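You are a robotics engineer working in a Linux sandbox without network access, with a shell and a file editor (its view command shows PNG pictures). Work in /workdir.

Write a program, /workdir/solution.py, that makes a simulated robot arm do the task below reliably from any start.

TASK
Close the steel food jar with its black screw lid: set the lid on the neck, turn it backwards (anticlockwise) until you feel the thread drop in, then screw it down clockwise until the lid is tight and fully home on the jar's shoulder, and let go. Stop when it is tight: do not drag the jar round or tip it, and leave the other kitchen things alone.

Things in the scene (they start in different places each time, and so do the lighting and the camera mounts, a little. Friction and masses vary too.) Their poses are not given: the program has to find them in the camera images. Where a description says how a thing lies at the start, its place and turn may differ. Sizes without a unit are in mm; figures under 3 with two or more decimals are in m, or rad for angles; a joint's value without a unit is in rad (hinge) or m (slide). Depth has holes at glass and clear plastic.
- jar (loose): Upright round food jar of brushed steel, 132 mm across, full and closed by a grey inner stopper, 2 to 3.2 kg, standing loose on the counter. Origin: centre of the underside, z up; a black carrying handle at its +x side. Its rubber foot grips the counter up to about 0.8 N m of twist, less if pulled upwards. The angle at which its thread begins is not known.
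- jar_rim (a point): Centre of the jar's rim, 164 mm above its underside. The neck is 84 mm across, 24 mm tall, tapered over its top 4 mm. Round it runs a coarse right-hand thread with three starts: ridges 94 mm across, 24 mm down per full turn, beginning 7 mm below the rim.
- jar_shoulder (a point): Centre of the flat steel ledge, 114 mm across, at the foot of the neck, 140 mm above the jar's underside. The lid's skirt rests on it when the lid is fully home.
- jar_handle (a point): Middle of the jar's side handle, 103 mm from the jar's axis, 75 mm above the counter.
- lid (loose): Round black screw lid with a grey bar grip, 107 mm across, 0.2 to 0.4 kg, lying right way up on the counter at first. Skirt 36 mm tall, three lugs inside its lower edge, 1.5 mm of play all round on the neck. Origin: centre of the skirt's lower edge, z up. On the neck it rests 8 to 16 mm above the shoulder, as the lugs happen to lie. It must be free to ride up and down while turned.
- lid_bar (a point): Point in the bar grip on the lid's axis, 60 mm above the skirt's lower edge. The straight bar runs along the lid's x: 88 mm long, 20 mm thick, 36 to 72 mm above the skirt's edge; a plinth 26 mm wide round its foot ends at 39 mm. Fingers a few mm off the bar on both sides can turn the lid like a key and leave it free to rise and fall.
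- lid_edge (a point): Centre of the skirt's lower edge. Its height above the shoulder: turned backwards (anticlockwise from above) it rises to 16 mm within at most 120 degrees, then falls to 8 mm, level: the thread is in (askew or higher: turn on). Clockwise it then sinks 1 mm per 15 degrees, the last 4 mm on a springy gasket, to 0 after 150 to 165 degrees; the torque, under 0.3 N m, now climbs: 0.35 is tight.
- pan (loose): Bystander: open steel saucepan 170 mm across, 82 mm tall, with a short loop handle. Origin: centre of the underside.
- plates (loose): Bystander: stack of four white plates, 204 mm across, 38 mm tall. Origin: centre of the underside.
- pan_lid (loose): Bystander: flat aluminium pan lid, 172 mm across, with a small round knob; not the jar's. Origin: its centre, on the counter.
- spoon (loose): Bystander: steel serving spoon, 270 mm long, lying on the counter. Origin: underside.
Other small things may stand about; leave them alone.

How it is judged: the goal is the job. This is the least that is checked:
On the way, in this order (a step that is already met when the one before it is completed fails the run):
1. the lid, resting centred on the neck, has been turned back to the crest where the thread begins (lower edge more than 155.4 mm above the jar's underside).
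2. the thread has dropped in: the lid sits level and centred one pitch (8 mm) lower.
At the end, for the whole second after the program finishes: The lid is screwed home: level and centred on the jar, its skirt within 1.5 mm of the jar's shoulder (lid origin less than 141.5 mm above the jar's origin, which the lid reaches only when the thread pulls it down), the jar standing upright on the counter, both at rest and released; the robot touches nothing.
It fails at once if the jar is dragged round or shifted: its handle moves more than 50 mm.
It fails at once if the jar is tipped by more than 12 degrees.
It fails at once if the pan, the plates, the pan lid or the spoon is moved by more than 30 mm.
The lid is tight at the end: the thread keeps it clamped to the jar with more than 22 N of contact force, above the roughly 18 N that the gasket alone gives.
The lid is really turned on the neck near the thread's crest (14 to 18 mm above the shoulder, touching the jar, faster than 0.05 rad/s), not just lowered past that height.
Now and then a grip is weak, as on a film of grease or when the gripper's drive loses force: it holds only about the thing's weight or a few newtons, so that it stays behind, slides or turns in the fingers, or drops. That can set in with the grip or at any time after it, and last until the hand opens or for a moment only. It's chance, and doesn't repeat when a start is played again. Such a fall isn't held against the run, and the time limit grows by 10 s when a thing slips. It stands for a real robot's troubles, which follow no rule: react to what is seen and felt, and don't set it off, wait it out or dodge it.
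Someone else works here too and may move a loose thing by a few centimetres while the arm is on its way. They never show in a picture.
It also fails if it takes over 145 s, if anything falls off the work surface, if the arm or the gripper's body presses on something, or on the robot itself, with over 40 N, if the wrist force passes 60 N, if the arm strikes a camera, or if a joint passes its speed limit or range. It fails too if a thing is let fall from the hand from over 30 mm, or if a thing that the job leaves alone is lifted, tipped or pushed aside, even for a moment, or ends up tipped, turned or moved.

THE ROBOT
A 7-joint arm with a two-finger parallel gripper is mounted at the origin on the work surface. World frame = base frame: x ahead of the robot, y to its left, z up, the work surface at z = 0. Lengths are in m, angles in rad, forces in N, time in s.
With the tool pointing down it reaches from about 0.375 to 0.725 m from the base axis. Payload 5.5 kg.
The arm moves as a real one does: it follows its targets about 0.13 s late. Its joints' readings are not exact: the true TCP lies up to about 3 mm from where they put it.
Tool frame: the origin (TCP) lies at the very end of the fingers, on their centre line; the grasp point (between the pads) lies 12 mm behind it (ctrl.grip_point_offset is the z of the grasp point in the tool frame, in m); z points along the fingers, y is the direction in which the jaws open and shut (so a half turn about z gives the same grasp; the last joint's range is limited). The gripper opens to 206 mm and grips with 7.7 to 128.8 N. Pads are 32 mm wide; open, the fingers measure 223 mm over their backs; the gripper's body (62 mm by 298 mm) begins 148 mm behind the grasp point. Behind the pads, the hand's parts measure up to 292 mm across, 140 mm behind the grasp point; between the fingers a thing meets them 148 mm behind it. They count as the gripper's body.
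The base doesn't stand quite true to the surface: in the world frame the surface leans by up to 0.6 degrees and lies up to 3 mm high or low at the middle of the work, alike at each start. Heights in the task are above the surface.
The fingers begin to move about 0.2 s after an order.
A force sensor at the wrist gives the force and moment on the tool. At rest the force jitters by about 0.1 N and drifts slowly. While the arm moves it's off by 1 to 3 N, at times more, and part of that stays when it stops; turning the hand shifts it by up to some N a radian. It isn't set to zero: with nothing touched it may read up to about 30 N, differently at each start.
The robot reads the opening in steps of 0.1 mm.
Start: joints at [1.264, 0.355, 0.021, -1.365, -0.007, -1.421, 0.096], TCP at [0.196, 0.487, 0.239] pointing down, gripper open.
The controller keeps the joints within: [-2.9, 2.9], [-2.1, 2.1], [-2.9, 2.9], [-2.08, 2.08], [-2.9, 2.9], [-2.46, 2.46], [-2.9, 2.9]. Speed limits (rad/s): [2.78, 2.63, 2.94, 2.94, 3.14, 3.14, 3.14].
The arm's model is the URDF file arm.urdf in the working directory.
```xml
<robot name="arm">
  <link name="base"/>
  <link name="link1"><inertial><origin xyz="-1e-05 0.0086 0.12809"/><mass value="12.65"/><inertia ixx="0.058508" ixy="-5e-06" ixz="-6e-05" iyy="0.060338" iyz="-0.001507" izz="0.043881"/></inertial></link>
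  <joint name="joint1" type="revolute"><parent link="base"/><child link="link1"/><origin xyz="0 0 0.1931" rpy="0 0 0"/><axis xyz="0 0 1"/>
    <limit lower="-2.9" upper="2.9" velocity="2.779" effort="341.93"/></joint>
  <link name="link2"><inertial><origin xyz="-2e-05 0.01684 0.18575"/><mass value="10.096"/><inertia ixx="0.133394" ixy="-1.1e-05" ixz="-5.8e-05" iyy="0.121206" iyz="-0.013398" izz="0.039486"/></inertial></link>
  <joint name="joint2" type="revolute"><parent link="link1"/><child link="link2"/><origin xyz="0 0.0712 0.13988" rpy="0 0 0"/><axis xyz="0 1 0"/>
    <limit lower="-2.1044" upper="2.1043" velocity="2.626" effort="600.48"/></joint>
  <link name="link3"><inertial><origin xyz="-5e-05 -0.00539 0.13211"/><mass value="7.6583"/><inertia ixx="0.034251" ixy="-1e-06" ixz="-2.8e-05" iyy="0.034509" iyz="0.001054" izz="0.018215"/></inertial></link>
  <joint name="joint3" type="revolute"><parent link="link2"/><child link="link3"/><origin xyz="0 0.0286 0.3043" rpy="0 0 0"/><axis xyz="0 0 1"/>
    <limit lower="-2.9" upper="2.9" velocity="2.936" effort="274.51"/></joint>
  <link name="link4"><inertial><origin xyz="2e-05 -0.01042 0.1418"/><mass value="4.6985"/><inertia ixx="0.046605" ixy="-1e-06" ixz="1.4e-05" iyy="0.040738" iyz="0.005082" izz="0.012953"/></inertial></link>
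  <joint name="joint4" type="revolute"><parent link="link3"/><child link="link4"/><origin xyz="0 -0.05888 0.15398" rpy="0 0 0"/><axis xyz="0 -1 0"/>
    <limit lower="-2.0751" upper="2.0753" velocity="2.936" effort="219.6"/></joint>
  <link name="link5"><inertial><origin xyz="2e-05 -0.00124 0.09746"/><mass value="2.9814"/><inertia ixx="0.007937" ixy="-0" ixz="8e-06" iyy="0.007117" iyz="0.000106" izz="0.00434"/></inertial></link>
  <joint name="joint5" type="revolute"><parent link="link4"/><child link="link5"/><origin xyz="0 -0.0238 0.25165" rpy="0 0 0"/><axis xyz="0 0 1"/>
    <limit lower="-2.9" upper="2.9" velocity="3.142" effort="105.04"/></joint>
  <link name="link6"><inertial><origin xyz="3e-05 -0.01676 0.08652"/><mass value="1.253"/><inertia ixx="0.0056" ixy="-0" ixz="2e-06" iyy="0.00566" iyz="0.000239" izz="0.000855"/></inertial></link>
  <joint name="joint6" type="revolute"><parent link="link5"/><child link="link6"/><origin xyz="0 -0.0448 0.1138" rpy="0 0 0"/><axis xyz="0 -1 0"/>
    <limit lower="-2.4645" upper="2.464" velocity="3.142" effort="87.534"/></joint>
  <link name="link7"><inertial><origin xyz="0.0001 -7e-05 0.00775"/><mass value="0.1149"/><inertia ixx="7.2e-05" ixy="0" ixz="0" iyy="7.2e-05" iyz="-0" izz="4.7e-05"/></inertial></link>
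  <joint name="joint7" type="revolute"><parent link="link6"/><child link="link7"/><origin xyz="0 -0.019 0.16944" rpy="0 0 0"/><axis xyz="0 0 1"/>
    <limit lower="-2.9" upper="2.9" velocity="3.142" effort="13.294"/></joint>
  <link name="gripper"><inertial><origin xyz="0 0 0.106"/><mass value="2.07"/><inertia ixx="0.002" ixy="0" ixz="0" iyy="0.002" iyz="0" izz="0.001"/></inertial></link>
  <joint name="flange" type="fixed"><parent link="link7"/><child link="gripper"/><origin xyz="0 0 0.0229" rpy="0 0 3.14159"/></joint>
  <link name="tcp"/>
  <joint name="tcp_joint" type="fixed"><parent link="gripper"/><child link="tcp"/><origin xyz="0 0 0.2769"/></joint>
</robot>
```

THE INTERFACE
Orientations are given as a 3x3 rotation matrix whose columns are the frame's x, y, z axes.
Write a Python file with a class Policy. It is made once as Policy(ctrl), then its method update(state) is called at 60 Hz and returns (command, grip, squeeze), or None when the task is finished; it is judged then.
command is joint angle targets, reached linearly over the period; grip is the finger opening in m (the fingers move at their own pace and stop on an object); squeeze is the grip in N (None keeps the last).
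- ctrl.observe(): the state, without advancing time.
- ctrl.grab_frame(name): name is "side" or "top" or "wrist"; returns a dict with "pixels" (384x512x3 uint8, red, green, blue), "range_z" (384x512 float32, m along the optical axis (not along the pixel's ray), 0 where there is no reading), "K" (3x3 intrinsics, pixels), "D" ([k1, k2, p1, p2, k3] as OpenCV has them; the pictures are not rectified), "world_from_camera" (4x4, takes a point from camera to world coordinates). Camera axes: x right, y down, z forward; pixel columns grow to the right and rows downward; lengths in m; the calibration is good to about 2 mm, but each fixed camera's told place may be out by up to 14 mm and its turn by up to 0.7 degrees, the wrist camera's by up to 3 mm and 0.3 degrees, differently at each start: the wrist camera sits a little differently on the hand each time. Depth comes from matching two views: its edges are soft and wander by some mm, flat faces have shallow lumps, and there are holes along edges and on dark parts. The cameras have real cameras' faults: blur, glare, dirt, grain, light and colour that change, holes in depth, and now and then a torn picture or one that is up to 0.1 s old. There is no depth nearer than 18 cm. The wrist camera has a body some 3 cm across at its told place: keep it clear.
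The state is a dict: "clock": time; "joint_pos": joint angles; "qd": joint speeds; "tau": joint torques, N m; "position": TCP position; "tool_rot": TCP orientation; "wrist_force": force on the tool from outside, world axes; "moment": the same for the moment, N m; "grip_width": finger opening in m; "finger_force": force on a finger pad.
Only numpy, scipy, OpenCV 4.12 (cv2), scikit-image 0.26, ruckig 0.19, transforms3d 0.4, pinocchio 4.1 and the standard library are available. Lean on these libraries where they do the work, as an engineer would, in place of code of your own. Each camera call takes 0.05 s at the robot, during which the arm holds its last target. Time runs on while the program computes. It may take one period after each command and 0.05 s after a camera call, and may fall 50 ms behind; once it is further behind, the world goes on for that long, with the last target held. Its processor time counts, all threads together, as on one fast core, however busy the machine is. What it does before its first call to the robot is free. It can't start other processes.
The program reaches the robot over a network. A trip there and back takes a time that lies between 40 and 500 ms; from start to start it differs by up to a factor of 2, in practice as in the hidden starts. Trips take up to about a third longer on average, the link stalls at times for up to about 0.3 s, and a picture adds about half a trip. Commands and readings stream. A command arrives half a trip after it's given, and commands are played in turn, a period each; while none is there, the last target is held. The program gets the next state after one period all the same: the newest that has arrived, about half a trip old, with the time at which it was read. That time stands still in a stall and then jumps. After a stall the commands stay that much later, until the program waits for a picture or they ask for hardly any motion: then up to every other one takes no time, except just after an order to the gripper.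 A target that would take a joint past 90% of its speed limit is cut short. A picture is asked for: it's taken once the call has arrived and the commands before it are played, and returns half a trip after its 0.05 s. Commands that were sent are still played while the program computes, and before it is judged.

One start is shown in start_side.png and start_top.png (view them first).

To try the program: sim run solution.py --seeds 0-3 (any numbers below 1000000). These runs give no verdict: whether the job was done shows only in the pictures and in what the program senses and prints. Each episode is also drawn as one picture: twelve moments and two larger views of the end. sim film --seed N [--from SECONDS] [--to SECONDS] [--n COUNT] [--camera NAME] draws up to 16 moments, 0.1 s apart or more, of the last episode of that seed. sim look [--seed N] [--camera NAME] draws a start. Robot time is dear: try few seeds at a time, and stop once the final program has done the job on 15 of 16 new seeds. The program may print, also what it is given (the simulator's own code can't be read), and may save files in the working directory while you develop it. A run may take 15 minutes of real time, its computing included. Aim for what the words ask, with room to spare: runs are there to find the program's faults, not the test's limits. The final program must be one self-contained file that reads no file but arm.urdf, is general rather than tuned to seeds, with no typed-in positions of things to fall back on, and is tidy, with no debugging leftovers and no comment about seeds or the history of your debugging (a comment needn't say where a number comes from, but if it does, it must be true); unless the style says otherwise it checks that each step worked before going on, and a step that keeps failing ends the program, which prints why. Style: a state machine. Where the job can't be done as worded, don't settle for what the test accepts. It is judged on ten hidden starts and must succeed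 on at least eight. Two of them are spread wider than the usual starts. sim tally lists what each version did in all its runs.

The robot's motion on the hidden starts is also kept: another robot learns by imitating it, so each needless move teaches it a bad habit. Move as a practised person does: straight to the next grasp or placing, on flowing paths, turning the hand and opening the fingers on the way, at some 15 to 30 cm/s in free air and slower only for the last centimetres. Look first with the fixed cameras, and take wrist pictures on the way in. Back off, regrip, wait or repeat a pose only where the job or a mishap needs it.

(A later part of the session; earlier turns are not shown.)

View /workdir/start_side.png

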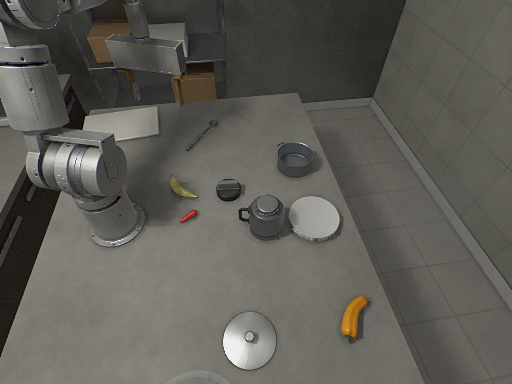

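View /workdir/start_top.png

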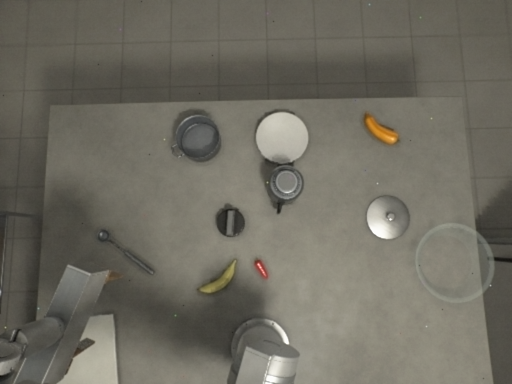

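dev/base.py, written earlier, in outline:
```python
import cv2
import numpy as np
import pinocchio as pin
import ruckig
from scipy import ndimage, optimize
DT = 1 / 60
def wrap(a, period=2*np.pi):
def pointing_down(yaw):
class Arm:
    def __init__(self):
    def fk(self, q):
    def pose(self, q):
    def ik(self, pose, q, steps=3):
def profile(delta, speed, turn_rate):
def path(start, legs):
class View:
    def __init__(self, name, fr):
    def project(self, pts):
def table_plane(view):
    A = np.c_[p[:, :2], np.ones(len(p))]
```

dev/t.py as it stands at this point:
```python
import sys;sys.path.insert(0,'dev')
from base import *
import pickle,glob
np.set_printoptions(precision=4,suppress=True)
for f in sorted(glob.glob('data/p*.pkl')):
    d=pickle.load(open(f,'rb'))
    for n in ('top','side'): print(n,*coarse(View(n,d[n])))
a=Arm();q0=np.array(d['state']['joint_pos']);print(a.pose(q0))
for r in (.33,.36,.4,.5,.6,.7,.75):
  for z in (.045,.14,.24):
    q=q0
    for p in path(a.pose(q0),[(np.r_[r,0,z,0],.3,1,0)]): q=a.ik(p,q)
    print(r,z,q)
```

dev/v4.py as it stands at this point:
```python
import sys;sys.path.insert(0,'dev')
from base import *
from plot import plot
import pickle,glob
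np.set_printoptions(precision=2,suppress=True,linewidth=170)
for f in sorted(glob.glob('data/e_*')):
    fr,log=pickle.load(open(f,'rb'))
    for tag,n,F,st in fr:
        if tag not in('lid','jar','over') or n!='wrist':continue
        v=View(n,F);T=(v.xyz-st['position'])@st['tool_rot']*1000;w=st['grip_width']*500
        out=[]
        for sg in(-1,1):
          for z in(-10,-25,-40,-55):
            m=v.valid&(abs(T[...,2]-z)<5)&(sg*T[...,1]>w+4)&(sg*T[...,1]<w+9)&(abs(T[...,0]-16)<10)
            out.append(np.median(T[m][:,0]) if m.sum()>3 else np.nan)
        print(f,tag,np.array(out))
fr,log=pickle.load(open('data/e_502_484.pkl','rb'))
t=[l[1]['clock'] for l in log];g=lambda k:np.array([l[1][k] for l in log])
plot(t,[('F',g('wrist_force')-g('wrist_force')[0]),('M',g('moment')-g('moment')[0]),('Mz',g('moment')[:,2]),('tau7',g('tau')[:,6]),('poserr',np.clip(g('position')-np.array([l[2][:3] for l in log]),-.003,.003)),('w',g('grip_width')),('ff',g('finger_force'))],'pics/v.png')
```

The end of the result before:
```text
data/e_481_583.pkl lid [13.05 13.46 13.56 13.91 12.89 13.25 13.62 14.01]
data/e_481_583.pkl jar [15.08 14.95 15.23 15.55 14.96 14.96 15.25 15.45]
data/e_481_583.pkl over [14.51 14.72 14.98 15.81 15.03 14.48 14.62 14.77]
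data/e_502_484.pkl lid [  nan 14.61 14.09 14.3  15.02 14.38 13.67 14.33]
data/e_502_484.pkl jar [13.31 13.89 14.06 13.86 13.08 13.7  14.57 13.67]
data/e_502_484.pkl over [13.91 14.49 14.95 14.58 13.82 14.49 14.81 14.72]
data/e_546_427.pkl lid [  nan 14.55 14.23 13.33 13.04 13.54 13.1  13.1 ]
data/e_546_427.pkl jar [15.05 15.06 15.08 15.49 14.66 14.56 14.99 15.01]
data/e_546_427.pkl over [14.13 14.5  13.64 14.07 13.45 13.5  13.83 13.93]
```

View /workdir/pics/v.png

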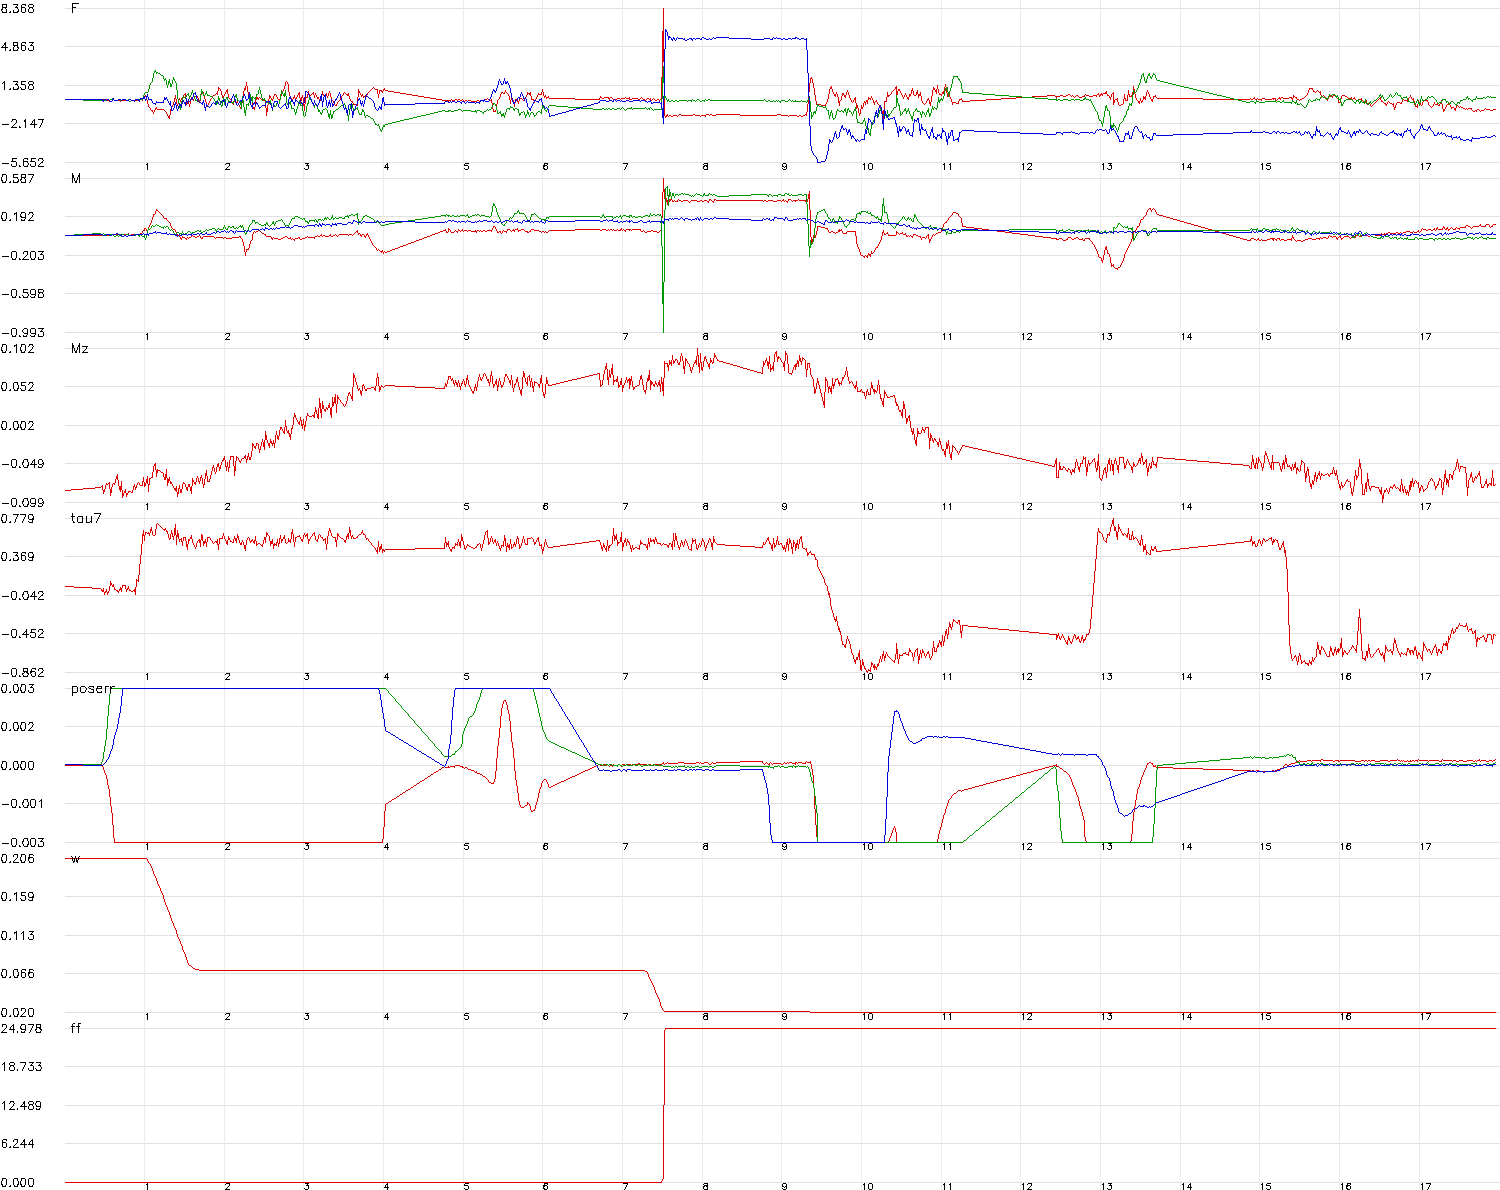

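```bash
cd /workdir; cat > dev/vis.py <<'E'

# ------------------------------------------------------------------ vision

class View:
    """One camera frame with its pixels lifted into the world."""

    _rays = {}

    def __init__(self, name, frame):
        self.K, self.D = np.array(frame["K"], float), np.array(frame["D"], float)
        pose = np.array(frame["world_from_camera"], float)
        self.rot, self.eye = pose[:3, :3], pose[:3, 3]
        self.grey = cv2.cvtColor(np.asarray(frame["pixels"]), cv2.COLOR_RGB2GRAY).astype(np.float32)
        depth = np.asarray(frame["range_z"])
        if name not in self._rays:
            pixels = np.indices(depth.shape)[::-1].reshape(2, -1).T.astype(np.float32)
            xy = cv2.undistortPoints(pixels[:, None], self.K, self.D).reshape(*depth.shape, 2)
            self._rays[name] = np.dstack([xy, np.ones_like(depth)])
        valid = depth > 0
        self.points = (self._rays[name][valid] * depth[valid, None]) @ self.rot.T + self.eye

    def brightness(self, points):
        """Grey value at which each world point is seen."""
        flat = points.reshape(-1, 3)
        uv, _ = cv2.projectPoints((flat - self.eye) @ self.rot, np.zeros(3), np.zeros(3), self.K, self.D)
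        return ndimage.map_coordinates(self.grey, uv[:, 0, ::-1].T, order=1, mode="nearest").reshape(points.shape[:-1])

    def near(self, xy, radius):
        """The points within `radius` of the vertical through `xy`."""
        return self.points[np.hypot(*(self.points[:, :2] - xy).T) < radius]


def fit_plane(points, tolerances):
    """Robust z = a x + b y + c, starting level at the median height."""
    design = np.c_[points[:, :2], np.ones(len(points))]
    plane = np.array([0, 0, np.median(points[:, 2])])
    for tolerance in tolerances:
        inlier = np.abs(design @ plane - points[:, 2]) < tolerance
        plane = np.linalg.lstsq(design[inlier], points[inlier, 2], rcond=None)[0]
    return plane


def plane_z(plane, xy):
    return xy @ plane[:2] + plane[2]


class HeightMap:
    """The points of a view in front of the robot, as heights above the counter on a grid."""

    CELL, CORNER, SHAPE = 0.005, np.array([0.1, -0.7]), (170, 280)

    def __init__(self, view):
        cells = np.floor((view.points[:, :2] - self.CORNER) / self.CELL).astype(int)
        inside = np.all((cells >= 0) & (cells < self.SHAPE), axis=1) & (view.points[:, 2] > -0.04)
        self.points, self.cells = view.points[inside], np.ravel_multi_index(cells[inside].T, self.SHAPE)
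        low = self.points[self.points[:, 2] < 0.03][::7]
        self.counter = fit_plane(low, (0.012, 0.007, 0.005)) if len(low) > 100 else np.zeros(3)
        self.height = self.points[:, 2] - plane_z(self.counter, self.points[:, :2])

    def share(self, low, high, inner, outer, ceiling, coverage):
        """For each cell: of the ring round it, the share that lies between two heights.

        Points above `ceiling` are ignored; the share is 0 where less than `coverage` of the ring is seen.
        """
        def count(mask):
            return np.bincount(self.cells[mask], minlength=np.prod(self.SHAPE)).reshape(self.SHAPE)

        total = count(self.height < ceiling)
        hits = count((self.height > low) & (self.height < high)) / np.maximum(total, 1)
        reach = int(outer / self.CELL)
        radius = np.hypot(*np.mgrid[-reach:reach + 1, -reach:reach + 1]) * self.CELL
        ring = ((radius >= inner) & (radius <= outer)).astype(np.float32)
        hits, seen = (cv2.filter2D(layer.astype(np.float32), -1, ring / ring.sum(), borderType=cv2.BORDER_CONSTANT)
                      for layer in (hits, total > 0))
        return np.where(seen > coverage, hits / np.maximum(seen, 1e-6), 0)

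    def peak(self, score, threshold):
        """Middle of the best patch of `score`, or None if it is too weak."""
        if score.max() < threshold:
            return None
        labels, _ = ndimage.label(score > 0.93 * score.max())
        cell = np.argwhere(labels == labels.flat[score.argmax()]).mean(axis=0)
        return self.CORNER + (cell + 0.5) * self.CELL

    def find_lid(self):
        """(x, y, z of the lower edge, heading of the bar) of a lid lying right way up, or None."""
        disc = self.share(0.024, 0.085, 0, 0.048, 0.11, 0.25)
        bar = self.share(0.055, 0.085, 0, 0.03, 0.11, 0.15)
        deck = self.share(0.026, 0.048, 0.03, 0.048, 0.11, 0.15)
        around = self.share(-0.02, 0.02, 0.06, 0.072, 0.11, 0.2)
        xy = self.peak(disc * np.minimum(bar / 0.15, 1) * np.minimum(deck / 0.4, 1) * around, 0.45)
        if xy is None:
            return None
        offsets = self.points[:, :2] - xy
        on_bar = offsets[(np.hypot(*offsets.T) < 0.05) & (self.height > 0.055) & (self.height < 0.085)]
        along = np.linalg.eigh(np.cov(on_bar.T))[1][:, 1]
        return np.r_[xy, plane_z(self.counter, xy), np.arctan2(along[1], along[0])]

    def find_jar(self):
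        """Centre of the open jar's rim, or None."""
        top = self.share(0.154, 0.176, 0, 0.036, 0.19, 0.35)
        ledge = self.share(-0.02, 0.152, 0.05, 0.062, 0.19, 0.15)
        around = self.share(-0.02, 0.11, 0.075, 0.1, 0.19, 0.08)
        xy = self.peak(top * ledge * np.minimum(around / 0.7, 1), 0.5)
        return None if xy is None else np.r_[xy, plane_z(self.counter, xy) + RIM_HEIGHT]


def fit_circle(view, xy, radius, height_at, reach, polarity=0):
    """Locate a level circle by its edge in the colour picture.

    `height_at(points)` gives the edge's z, `reach` how far it may be from `xy`, and `polarity` +1 asks for a
    brighter outside. Returns the centre, the radius, and the share of the circle along which the edge was found.
    """
    angles = np.linspace(0, 2 * np.pi, 90, endpoint=False)
    normals = np.c_[np.cos(angles), np.sin(angles)]
    step = 0.0004
    offsets = np.arange(-reach - 0.003, reach + 0.003, step)
    spokes = xy + (radius + offsets)[None, :, None] * normals[:, None]
    heights = np.broadcast_to(height_at(xy + radius * normals)[:, None, None], (*spokes.shape[:2], 1))
    profiles = np.log(view.brightness(np.concatenate([spokes, heights], axis=2)) + 20)
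    slope = ndimage.gaussian_filter1d(profiles, 1.5, axis=1, order=1)
    edge = np.maximum(slope, 0) if polarity else np.abs(slope)
    edge = edge / (edge.max(axis=1, keepdims=True) + 0.004)

    shifts = np.mgrid[-reach:reach:0.0005, -reach:reach:0.0005].reshape(2, -1).T
    shifts = shifts[np.hypot(*shifts.T) < reach]
    along = shifts @ normals.T
    along -= (np.sum(shifts ** 2, axis=1, keepdims=True) - along ** 2) / (2 * radius)
    columns = np.rint((along - offsets[0]) / step).astype(int)
    best = edge[np.arange(len(angles)), columns].sum(axis=1).argmax()

    window = np.abs(offsets - along[best][:, None]) < 0.0015
    found = (edge * window).argmax(axis=1)
    strong = edge[np.arange(len(angles)), found] > 0.25
    marks = spokes[np.arange(len(angles)), found][strong]
    if len(marks) < 20:
        return xy, radius, 0.0

    def misfit(p):
        return np.r_[np.hypot(*(marks - p[:2]).T) - p[2], p[2] - radius]

    fit = optimize.least_squares(misfit, np.r_[xy + shifts[best], radius], loss="cauchy", f_scale=0.0004, x_scale=0.001)
    return fit.x[:2], fit.x[2], np.sum(np.abs(fit.fun[:-1]) < 0.0006) / len(angles)
E
cat > dev/t2.py <<'E'
import sys;sys.path.insert(0,'dev')
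from base import *
RIM_HEIGHT=.164
exec(open('dev/vis.py').read())
import pickle,glob,time
np.set_printoptions(precision=4,suppress=True,linewidth=170)
for f in sorted(glob.glob('data/p*.pkl')):
    d=pickle.load(open(f,'rb'))
    for n in ('top','side','wrist'):
        t=time.time();H=HeightMap(View(n,d[n]));print(n,H.find_lid(),H.find_jar(),round(time.time()-t,3))
for f in sorted(glob.glob('data/e_*')):
    fr,log=pickle.load(open(f,'rb'))
    for tag,n,F,st in fr:
        if n!='wrist':continue
        t=time.time();v=View(n,F);H=HeightMap(v);lid,jar=H.find_lid(),H.find_jar()
        print(f[5:],tag,lid,jar,round(time.time()-t,3))
        if jar is not None:
            p=v.near(jar[:2],.028);z=np.median(p[abs(p[:,2]-jar[2])<.012,2])
            for r in (.033,.039):
                t=time.time();print('    jar',z,*fit_circle(v,jar[:2],r,lambda p:np.full(len(p),z),.005),round(time.time()-t,3))
        if st['grip_width']>.015:
            if lid is None: lid=st['position']-[0,0,.047]
            p=v.near(lid[:2],.047);p=p[abs(p[:,2]-lid[2]-.036)<.01];pl=fit_plane(p,(.004,.002,.0015))
            def ht(q):
                n=(q-lid[:2])/.053
                return plane_z(pl,q)-.036*(np.sum((v.eye[:2]-q)*n,1)>0)
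            c,r,s=fit_circle(v,lid[:2],.053,ht,.008,1)
            print('    lid',c,round(r,4),s,pl[:2],'tool',(np.r_[c,plane_z(pl,c)-.036]-st['position'])@st['tool_rot']*1000)
E
python dev/t2.py
```

```text
top [0.4875 0.1239 0.0071 2.4815] [ 0.4969 -0.0981  0.1734] 0.117
side [ 0.4989  0.1325 -0.0086  2.6044] [ 0.5031 -0.0831  0.1578] 0.109
wrist None None 0.101
top [ 0.4281 -0.0731  0.0031 -3.1338] [0.5475 0.215  0.1685] 0.096
side [ 0.4325 -0.0639  0.0046  3.1211] [0.5519 0.2108 0.1711] 0.086
wrist None None 0.084
top [ 0.5875  0.2875 -0.0097 -2.7332] [ 0.4825 -0.1275  0.1503] 0.077
side [ 0.5911  0.2625 -0.0088 -2.7506] [ 0.4908 -0.1517  0.1563] 0.08
wrist None None 0.067
top [ 0.4875 -0.2311  0.0045  1.9302] [0.5033 0.1233 0.1681] 0.067
side [ 0.4769 -0.2281  0.      1.8767] [0.4925 0.1165 0.1651] 0.062
wrist None None 0.056
top [ 0.4161 -0.2075 -0.013   2.9988] [0.6275 0.2275 0.1522] 0.066
side [ 0.4181 -0.2119 -0.0073  3.0496] [0.6245 0.2215 0.1578] 0.06
wrist None None 0.056
top [ 0.5619  0.1231 -0.0054  1.6277] [ 0.4261 -0.2775  0.1588] 0.064
side [0.5531 0.1231 0.0085 1.6055] [ 0.4237 -0.2762  0.1694] 0.069
wrist None None 0.069
e_481_583.pkl lid [ 0.5925  0.2689  0.0007 -2.7673] None 0.064
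    lid [0.5939 0.2691] 0.0533 0.6888888888888889 [0.0062 0.005 ] tool [  4.3528  14.0719 140.0291]
e_481_583.pkl pregrasp [0.594 0.271 0.001 2.291] None 0.061
    lid [0.5911 0.2699] 0.0528 0.2777777777777778 [0.0086 0.0028] tool [-11.5119  -1.0534  46.3489]
e_481_583.pkl grasp [0.595  0.2715 0.0011 3.0771] None 0.06
    lid [0.5918 0.2704] 0.0529 0.3111111111111111 [0.0153 0.0063] tool [-10.3051  -1.3649  46.283 ]
e_481_583.pkl jar None [ 0.49   -0.145   0.1631] 0.059
    jar 0.1648569453730454 [ 0.4913 -0.1466] 0.033617368367470306 0.5222222222222223 0.005
    jar 0.1648569453730454 [ 0.4916 -0.1416] 0.03830962862130986 0.8777777777777778 0.004
    lid [ 0.5081 -0.0112] 0.0529 0.5555555555555556 [0.007  0.0001] tool [-8.1145 -0.8713 45.7595]
e_481_583.pkl jar2 None [ 0.49   -0.145   0.1631] 0.056
    jar 0.16490092108479681 [ 0.4919 -0.1466] 0.03372786556932333 0.5444444444444444 0.006
    jar 0.16490092108479681 [ 0.4915 -0.1416] 0.03834436560274524 0.8555555555555555 0.003
    lid [ 0.5077 -0.0111] 0.0529 0.5555555555555556 [0.003  0.0032] tool [-8.4415 -0.8598 46.0168]
e_481_583.pkl over None [ 0.5025 -0.1525  0.164 ] 0.057
    jar 0.16477262947305643 [ 0.503  -0.1578] 0.03277290065930052 0.4777777777777778 0.004
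    jar 0.16477262947305643 [ 0.5002 -0.1556] 0.03880101900820739 0.4222222222222222 0.003
    lid [ 0.4728 -0.1273] 0.0529 0.4 [0.0027 0.0013] tool [-8.063  -0.5602 46.1225]
e_481_583.pkl over2 None None 0.056
    lid [ 0.4796 -0.1355] 0.053 0.3888888888888889 [-0.0008  0.0059] tool [-7.9356 -0.891  46.1656]
e_502_484.pkl lid [ 0.4869 -0.2281  0.0044  1.9116] None 0.063
    lid [ 0.4851 -0.2294] 0.0526 0.6666666666666666 [0.0136 0.0021] tool [  3.1357   0.5664 135.8561]
e_502_484.pkl pregrasp [ 0.4869 -0.2281  0.0041  1.3933] None 0.063
    lid [ 0.4844 -0.2298] 0.0523 0.5444444444444444 [ 0.0155 -0.0003] tool [-2.5122  0.0763 47.2115]
e_502_484.pkl grasp [ 0.4831 -0.2308  0.004   1.6901] None 0.063
    lid [ 0.4831 -0.2303] 0.0524 0.5111111111111111 [ 0.0155 -0.0028] tool [-2.5398  1.5868 47.3059]
e_502_484.pkl jar None [0.4989 0.1225 0.1689] 0.057
    jar 0.16925383220495133 [0.5034 0.1238] 0.03355633444019084 0.4222222222222222 0.007
    jar 0.16925383220495133 [0.4987 0.1206] 0.03885069486655443 0.6111111111111112 0.003
    lid [ 0.493  -0.0059] 0.0528 0.35555555555555557 [0.0022 0.0076] tool [-6.6451  4.7383 47.2896]
e_502_484.pkl jar2 None [0.5    0.1225 0.1689] 0.057
    jar 0.16925720942356828 [0.5034 0.1239] 0.03350797675292288 0.36666666666666664 0.004
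    jar 0.16925720942356828 [0.4988 0.1206] 0.0388085082926538 0.5888888888888889 0.003
    lid [ 0.4936 -0.004 ] 0.0529 0.34444444444444444 [0.0043 0.012 ] tool [-5.3068  3.9039 47.1284]
e_502_484.pkl over None None 0.058
    lid [0.4999 0.1206] 0.0525 0.4888888888888889 [0.0001 0.0109] tool [-2.9613  0.9623 47.6411]
e_502_484.pkl over2 None None 0.057
    lid [0.5049 0.1202] 0.0524 0.5333333333333333 [-0.0114  0.0009] tool [-2.2844  1.5075 47.2842]
e_546_427.pkl lid [ 0.4358 -0.0869  0.0014  3.0614] None 0.063
    lid [ 0.4364 -0.0862] 0.0528 0.7111111111111111 [ 0.0098 -0.002 ] tool [  8.4008  13.5401 138.6864]
e_546_427.pkl pregrasp None None 0.06
    lid [0.5558 0.1193] 0.0525 0.26666666666666666 [0.0055 0.0432] tool [-6.1893  3.8259 47.177 ]
e_546_427.pkl grasp None None 0.065
e_546_427.pkl jar None [0.55   0.2225 0.1665] 0.08
    jar 0.16685646319702627 [0.5473 0.2222] 0.03344192978652132 0.4222222222222222 0.008
    jar 0.16685646319702627 [0.5505 0.2223] 0.0390283950742168 0.5888888888888889 0.004
e_546_427.pkl jar2 None [0.55   0.2225 0.1665] 0.068
    jar 0.1668568706022654 [0.5472 0.222 ] 0.03351328777126436 0.4444444444444444 0.006
    jar 0.1668568706022654 [0.5504 0.2224] 0.03905964018281072 0.5888888888888889 0.003
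e_546_427.pkl over None [0.5508 0.2231 0.1662] 0.061
    jar 0.16669730654718296 [0.5488 0.2279] 0.03323329778100983 0.3333333333333333 0.004
    jar 0.16669730654718296 [0.551  0.2232] 0.0384830345569266 0.7444444444444445 0.003
e_546_427.pkl over2 None [0.5531 0.2258 0.1662] 0.059
    jar 0.16669071899705962 [0.5501 0.2294] 0.03355716929749191 0.3 0.004
    jar 0.16669071899705962 [0.5535 0.2256] 0.038536958071794136 0.6888888888888889 0.003
```

```bash
cd /workdir; cat > dev/t3.py <<'E'
import sys;sys.path.insert(0,'dev')
from base import *
RIM_HEIGHT=.164
exec(open('dev/vis.py').read())
import pickle,glob,time
np.set_printoptions(precision=4,suppress=True,linewidth=170)
ims=[];ims2=[]
def ortho(v,c,z,R=.07,circ=()):
    g=np.mgrid[-R:R:.0003,-R:R:.0003].transpose(1,2,0)[::-1,::-1]+c
    im=v.brightness(np.dstack([g,np.full(g.shape[:2],z)]));im=cv2.normalize(np.log(im+20),None,0,255,cv2.NORM_MINMAX).astype(np.uint8);im=np.dstack([im]*3)
    for r in circ:
        for a in np.arange(0,6.28,.15): cv2.circle(im,(int(len(im)/2+r/.0003*np.cos(a)),int(len(im)/2+r/.0003*np.sin(a))),1,(0,0,255),-1)
    return im
for f in sorted(glob.glob('data/e_*')):
    fr,log=pickle.load(open(f,'rb'))
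    for tag,n,F,st in fr:
        if n!='wrist':continue
        v=View(n,F);H=HeightMap(v);lid,jar=H.find_lid(),H.find_jar()
        if jar is not None and (tag!='jar2') and not(tag=='over' and '481' in f):
            p=v.near(jar[:2],.028);z=np.median(p[abs(p[:,2]-jar[2])<.012,2])
            for r in (.030,.031,.032,.038,.039):
                print(f,tag,r,*fit_circle(v,jar[:2],r,lambda p:np.full(len(p),z),.004))
            ims.append(ortho(v,fit_circle(v,jar[:2],.031,lambda p:np.full(len(p),z),.004)[0],z,circ=(.031,)))
        if st['grip_width']>.015 and tag in('jar','over'):
            lid=st['position']-[0,0,.047]
            ims.append(ortho(v,lid[:2],lid[2]+.036,circ=(.0525,)))
while len(ims)%4: ims.append(ims[0]*0)
cv2.imwrite('pics/v.png',np.vstack([np.hstack(ims[i:i+4]) for i in range(0,len(ims),4)]))
E
python dev/t3.py
```

View /workdir/pics/v.png

```text
data/e_481_583.pkl jar 0.03 [ 0.4914 -0.1433] 0.030775450334307616 1.0
data/e_481_583.pkl jar 0.031 [ 0.4909 -0.1436] 0.03108087078399994 0.9777777777777777
data/e_481_583.pkl jar 0.032 [ 0.4908 -0.1434] 0.031181845477157914 0.9444444444444444
data/e_481_583.pkl jar 0.038 [ 0.4915 -0.1416] 0.03824870765413252 0.8444444444444444
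data/e_481_583.pkl jar 0.039 [ 0.4915 -0.1416] 0.038243217902054955 0.8777777777777778
data/e_502_484.pkl jar 0.03 [0.4995 0.1207] 0.029963078890950554 1.0
data/e_502_484.pkl jar 0.031 [0.4998 0.1208] 0.030181343435569358 1.0
data/e_502_484.pkl jar 0.032 [0.4994 0.1207] 0.03006815025677578 0.45555555555555555
data/e_502_484.pkl jar 0.038 [0.5    0.1206] 0.03814424966673202 0.6888888888888889
data/e_502_484.pkl jar 0.039 [0.4987 0.1206] 0.038869456202496024 0.6
data/e_546_427.pkl jar 0.03 [0.5504 0.2222] 0.030994459134447806 1.0
data/e_546_427.pkl jar 0.031 [0.5504 0.2222] 0.030946802036055626 0.9777777777777777
data/e_546_427.pkl jar 0.032 [0.55   0.2222] 0.031237278955616937 0.8
data/e_546_427.pkl jar 0.038 [0.552  0.2217] 0.038131255041555075 0.7777777777777778
data/e_546_427.pkl jar 0.039 [0.5502 0.2224] 0.039060050652546884 0.5666666666666667
data/e_546_427.pkl over 0.03 [0.5495 0.223 ] 0.0305364604197039 0.5
data/e_546_427.pkl over 0.031 [0.5506 0.223 ] 0.03142551609575578 0.5222222222222223
data/e_546_427.pkl over 0.032 [0.553 0.226] 0.03228349186140985 0.36666666666666664
data/e_546_427.pkl over 0.038 [0.5514 0.2233] 0.03830535848262849 0.5888888888888889
data/e_546_427.pkl over 0.039 [0.5512 0.2232] 0.038487307715120586 0.7555555555555555
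data/e_546_427.pkl over2 0.03 [0.5529 0.2259] 0.0308269891627309 0.4777777777777778
data/e_546_427.pkl over2 0.031 [0.5522 0.2299] 0.031400963052842915 0.4
data/e_546_427.pkl over2 0.032 [0.5531 0.2289] 0.032581535200766544 0.3111111111111111
data/e_546_427.pkl over2 0.038 [0.5534 0.2257] 0.038500841422525314 0.6888888888888889
data/e_546_427.pkl over2 0.039 [0.5534 0.2256] 0.03850534752481376 0.7666666666666667
```

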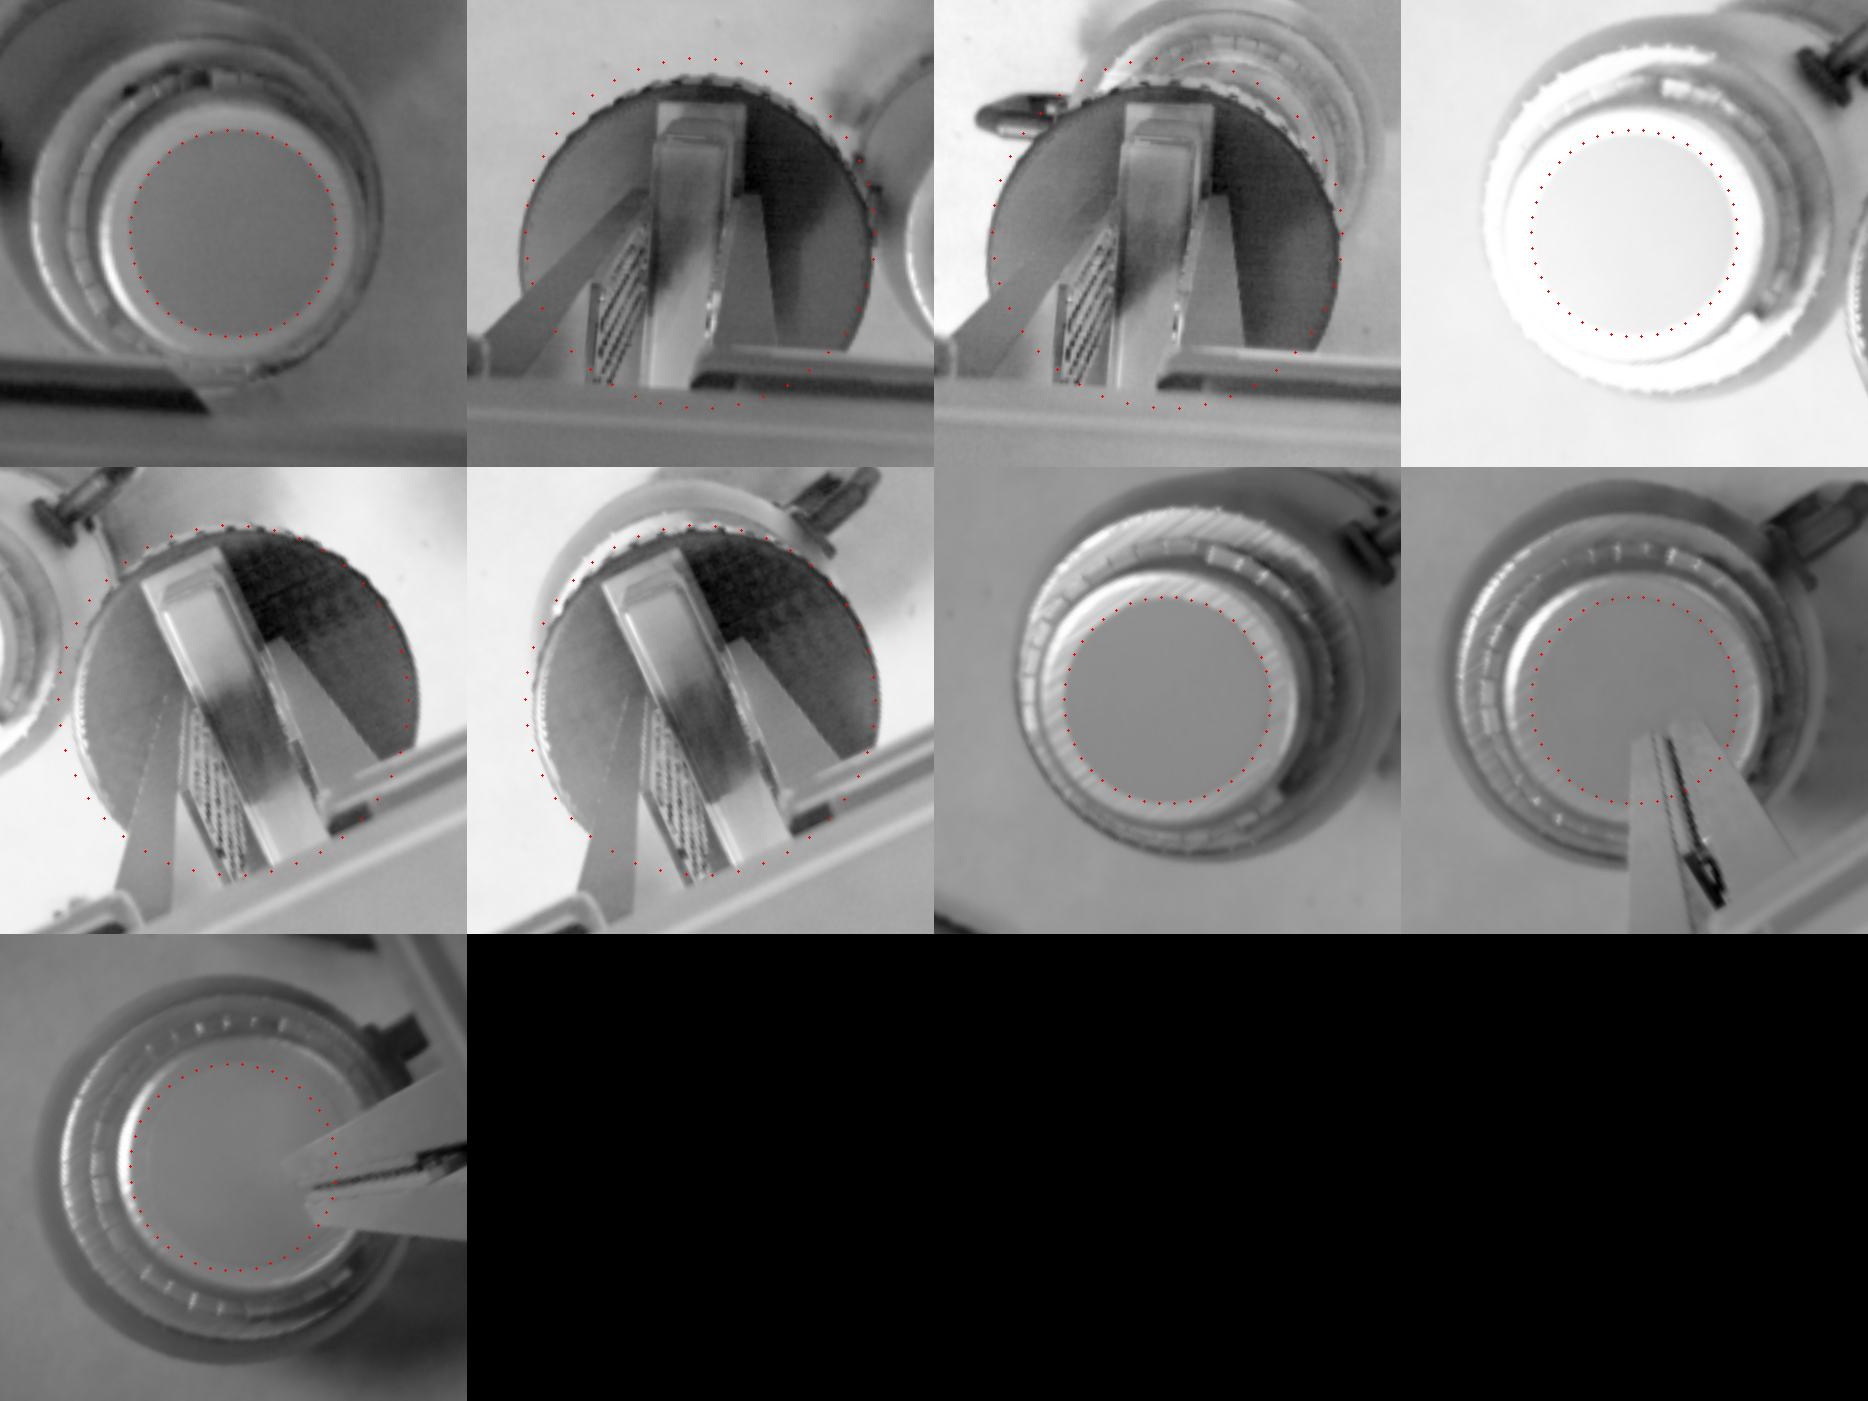

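```bash
cd /workdir; cat > dev/t4.py <<'E'
import sys;sys.path.insert(0,'dev')
from base import *
RIM_HEIGHT=.164
exec(open('dev/vis.py').read())
import pickle,glob,time
np.set_printoptions(precision=4,suppress=True,linewidth=170)
ims=[]
for f in sorted(glob.glob('data/e_*'))[:2]:
    fr,log=pickle.load(open(f,'rb'))
    for tag,n,F,st in fr:
        if n!='wrist' or tag in('lid','pregrasp'):continue
        T=np.eye(4);T[:3,:3]=st['tool_rot'];T[:3,3]=st['position']
        print(tag,(np.linalg.inv(T)@F['world_from_camera'])[:3,3]*1000,st['clock'])
        ims.append(cv2.resize(F['pixels'][140:280,160:310,::-1],None,fx=2.6,fy=2.6,interpolation=cv2.INTER_CUBIC))
        for k in range(0,390,39):cv2.line(ims[-1],(k,0),(k,400),(0,255,0),1)
cv2.imwrite('pics/v.png',np.vstack([np.hstack(ims[i:i+5]) for i in range(0,len(ims),5)]))
E
python dev/t4.py
```

View /workdir/pics/v.png

```text
grasp [  68.6313   19.2256 -257.3894] 7.3917
jar [  68.8842   19.1497 -257.8075] 10.55
jar2 [  68.6627   19.1825 -257.4316] 11.1583
over [  68.6525   19.3866 -257.3328] 13.0417
over2 [  68.6699   19.1765 -257.3899] 17.2917
grasp [  68.6777   19.2085 -257.3921] 8.7333
jar [  68.0002   20.4976 -257.4155] 11.8
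jar2 [  68.8356   19.2426 -257.7052] 12.4083
over [  68.5298   18.769  -257.0142] 14.2583
over2 [  68.6422   19.1631 -257.382 ] 18.525
```

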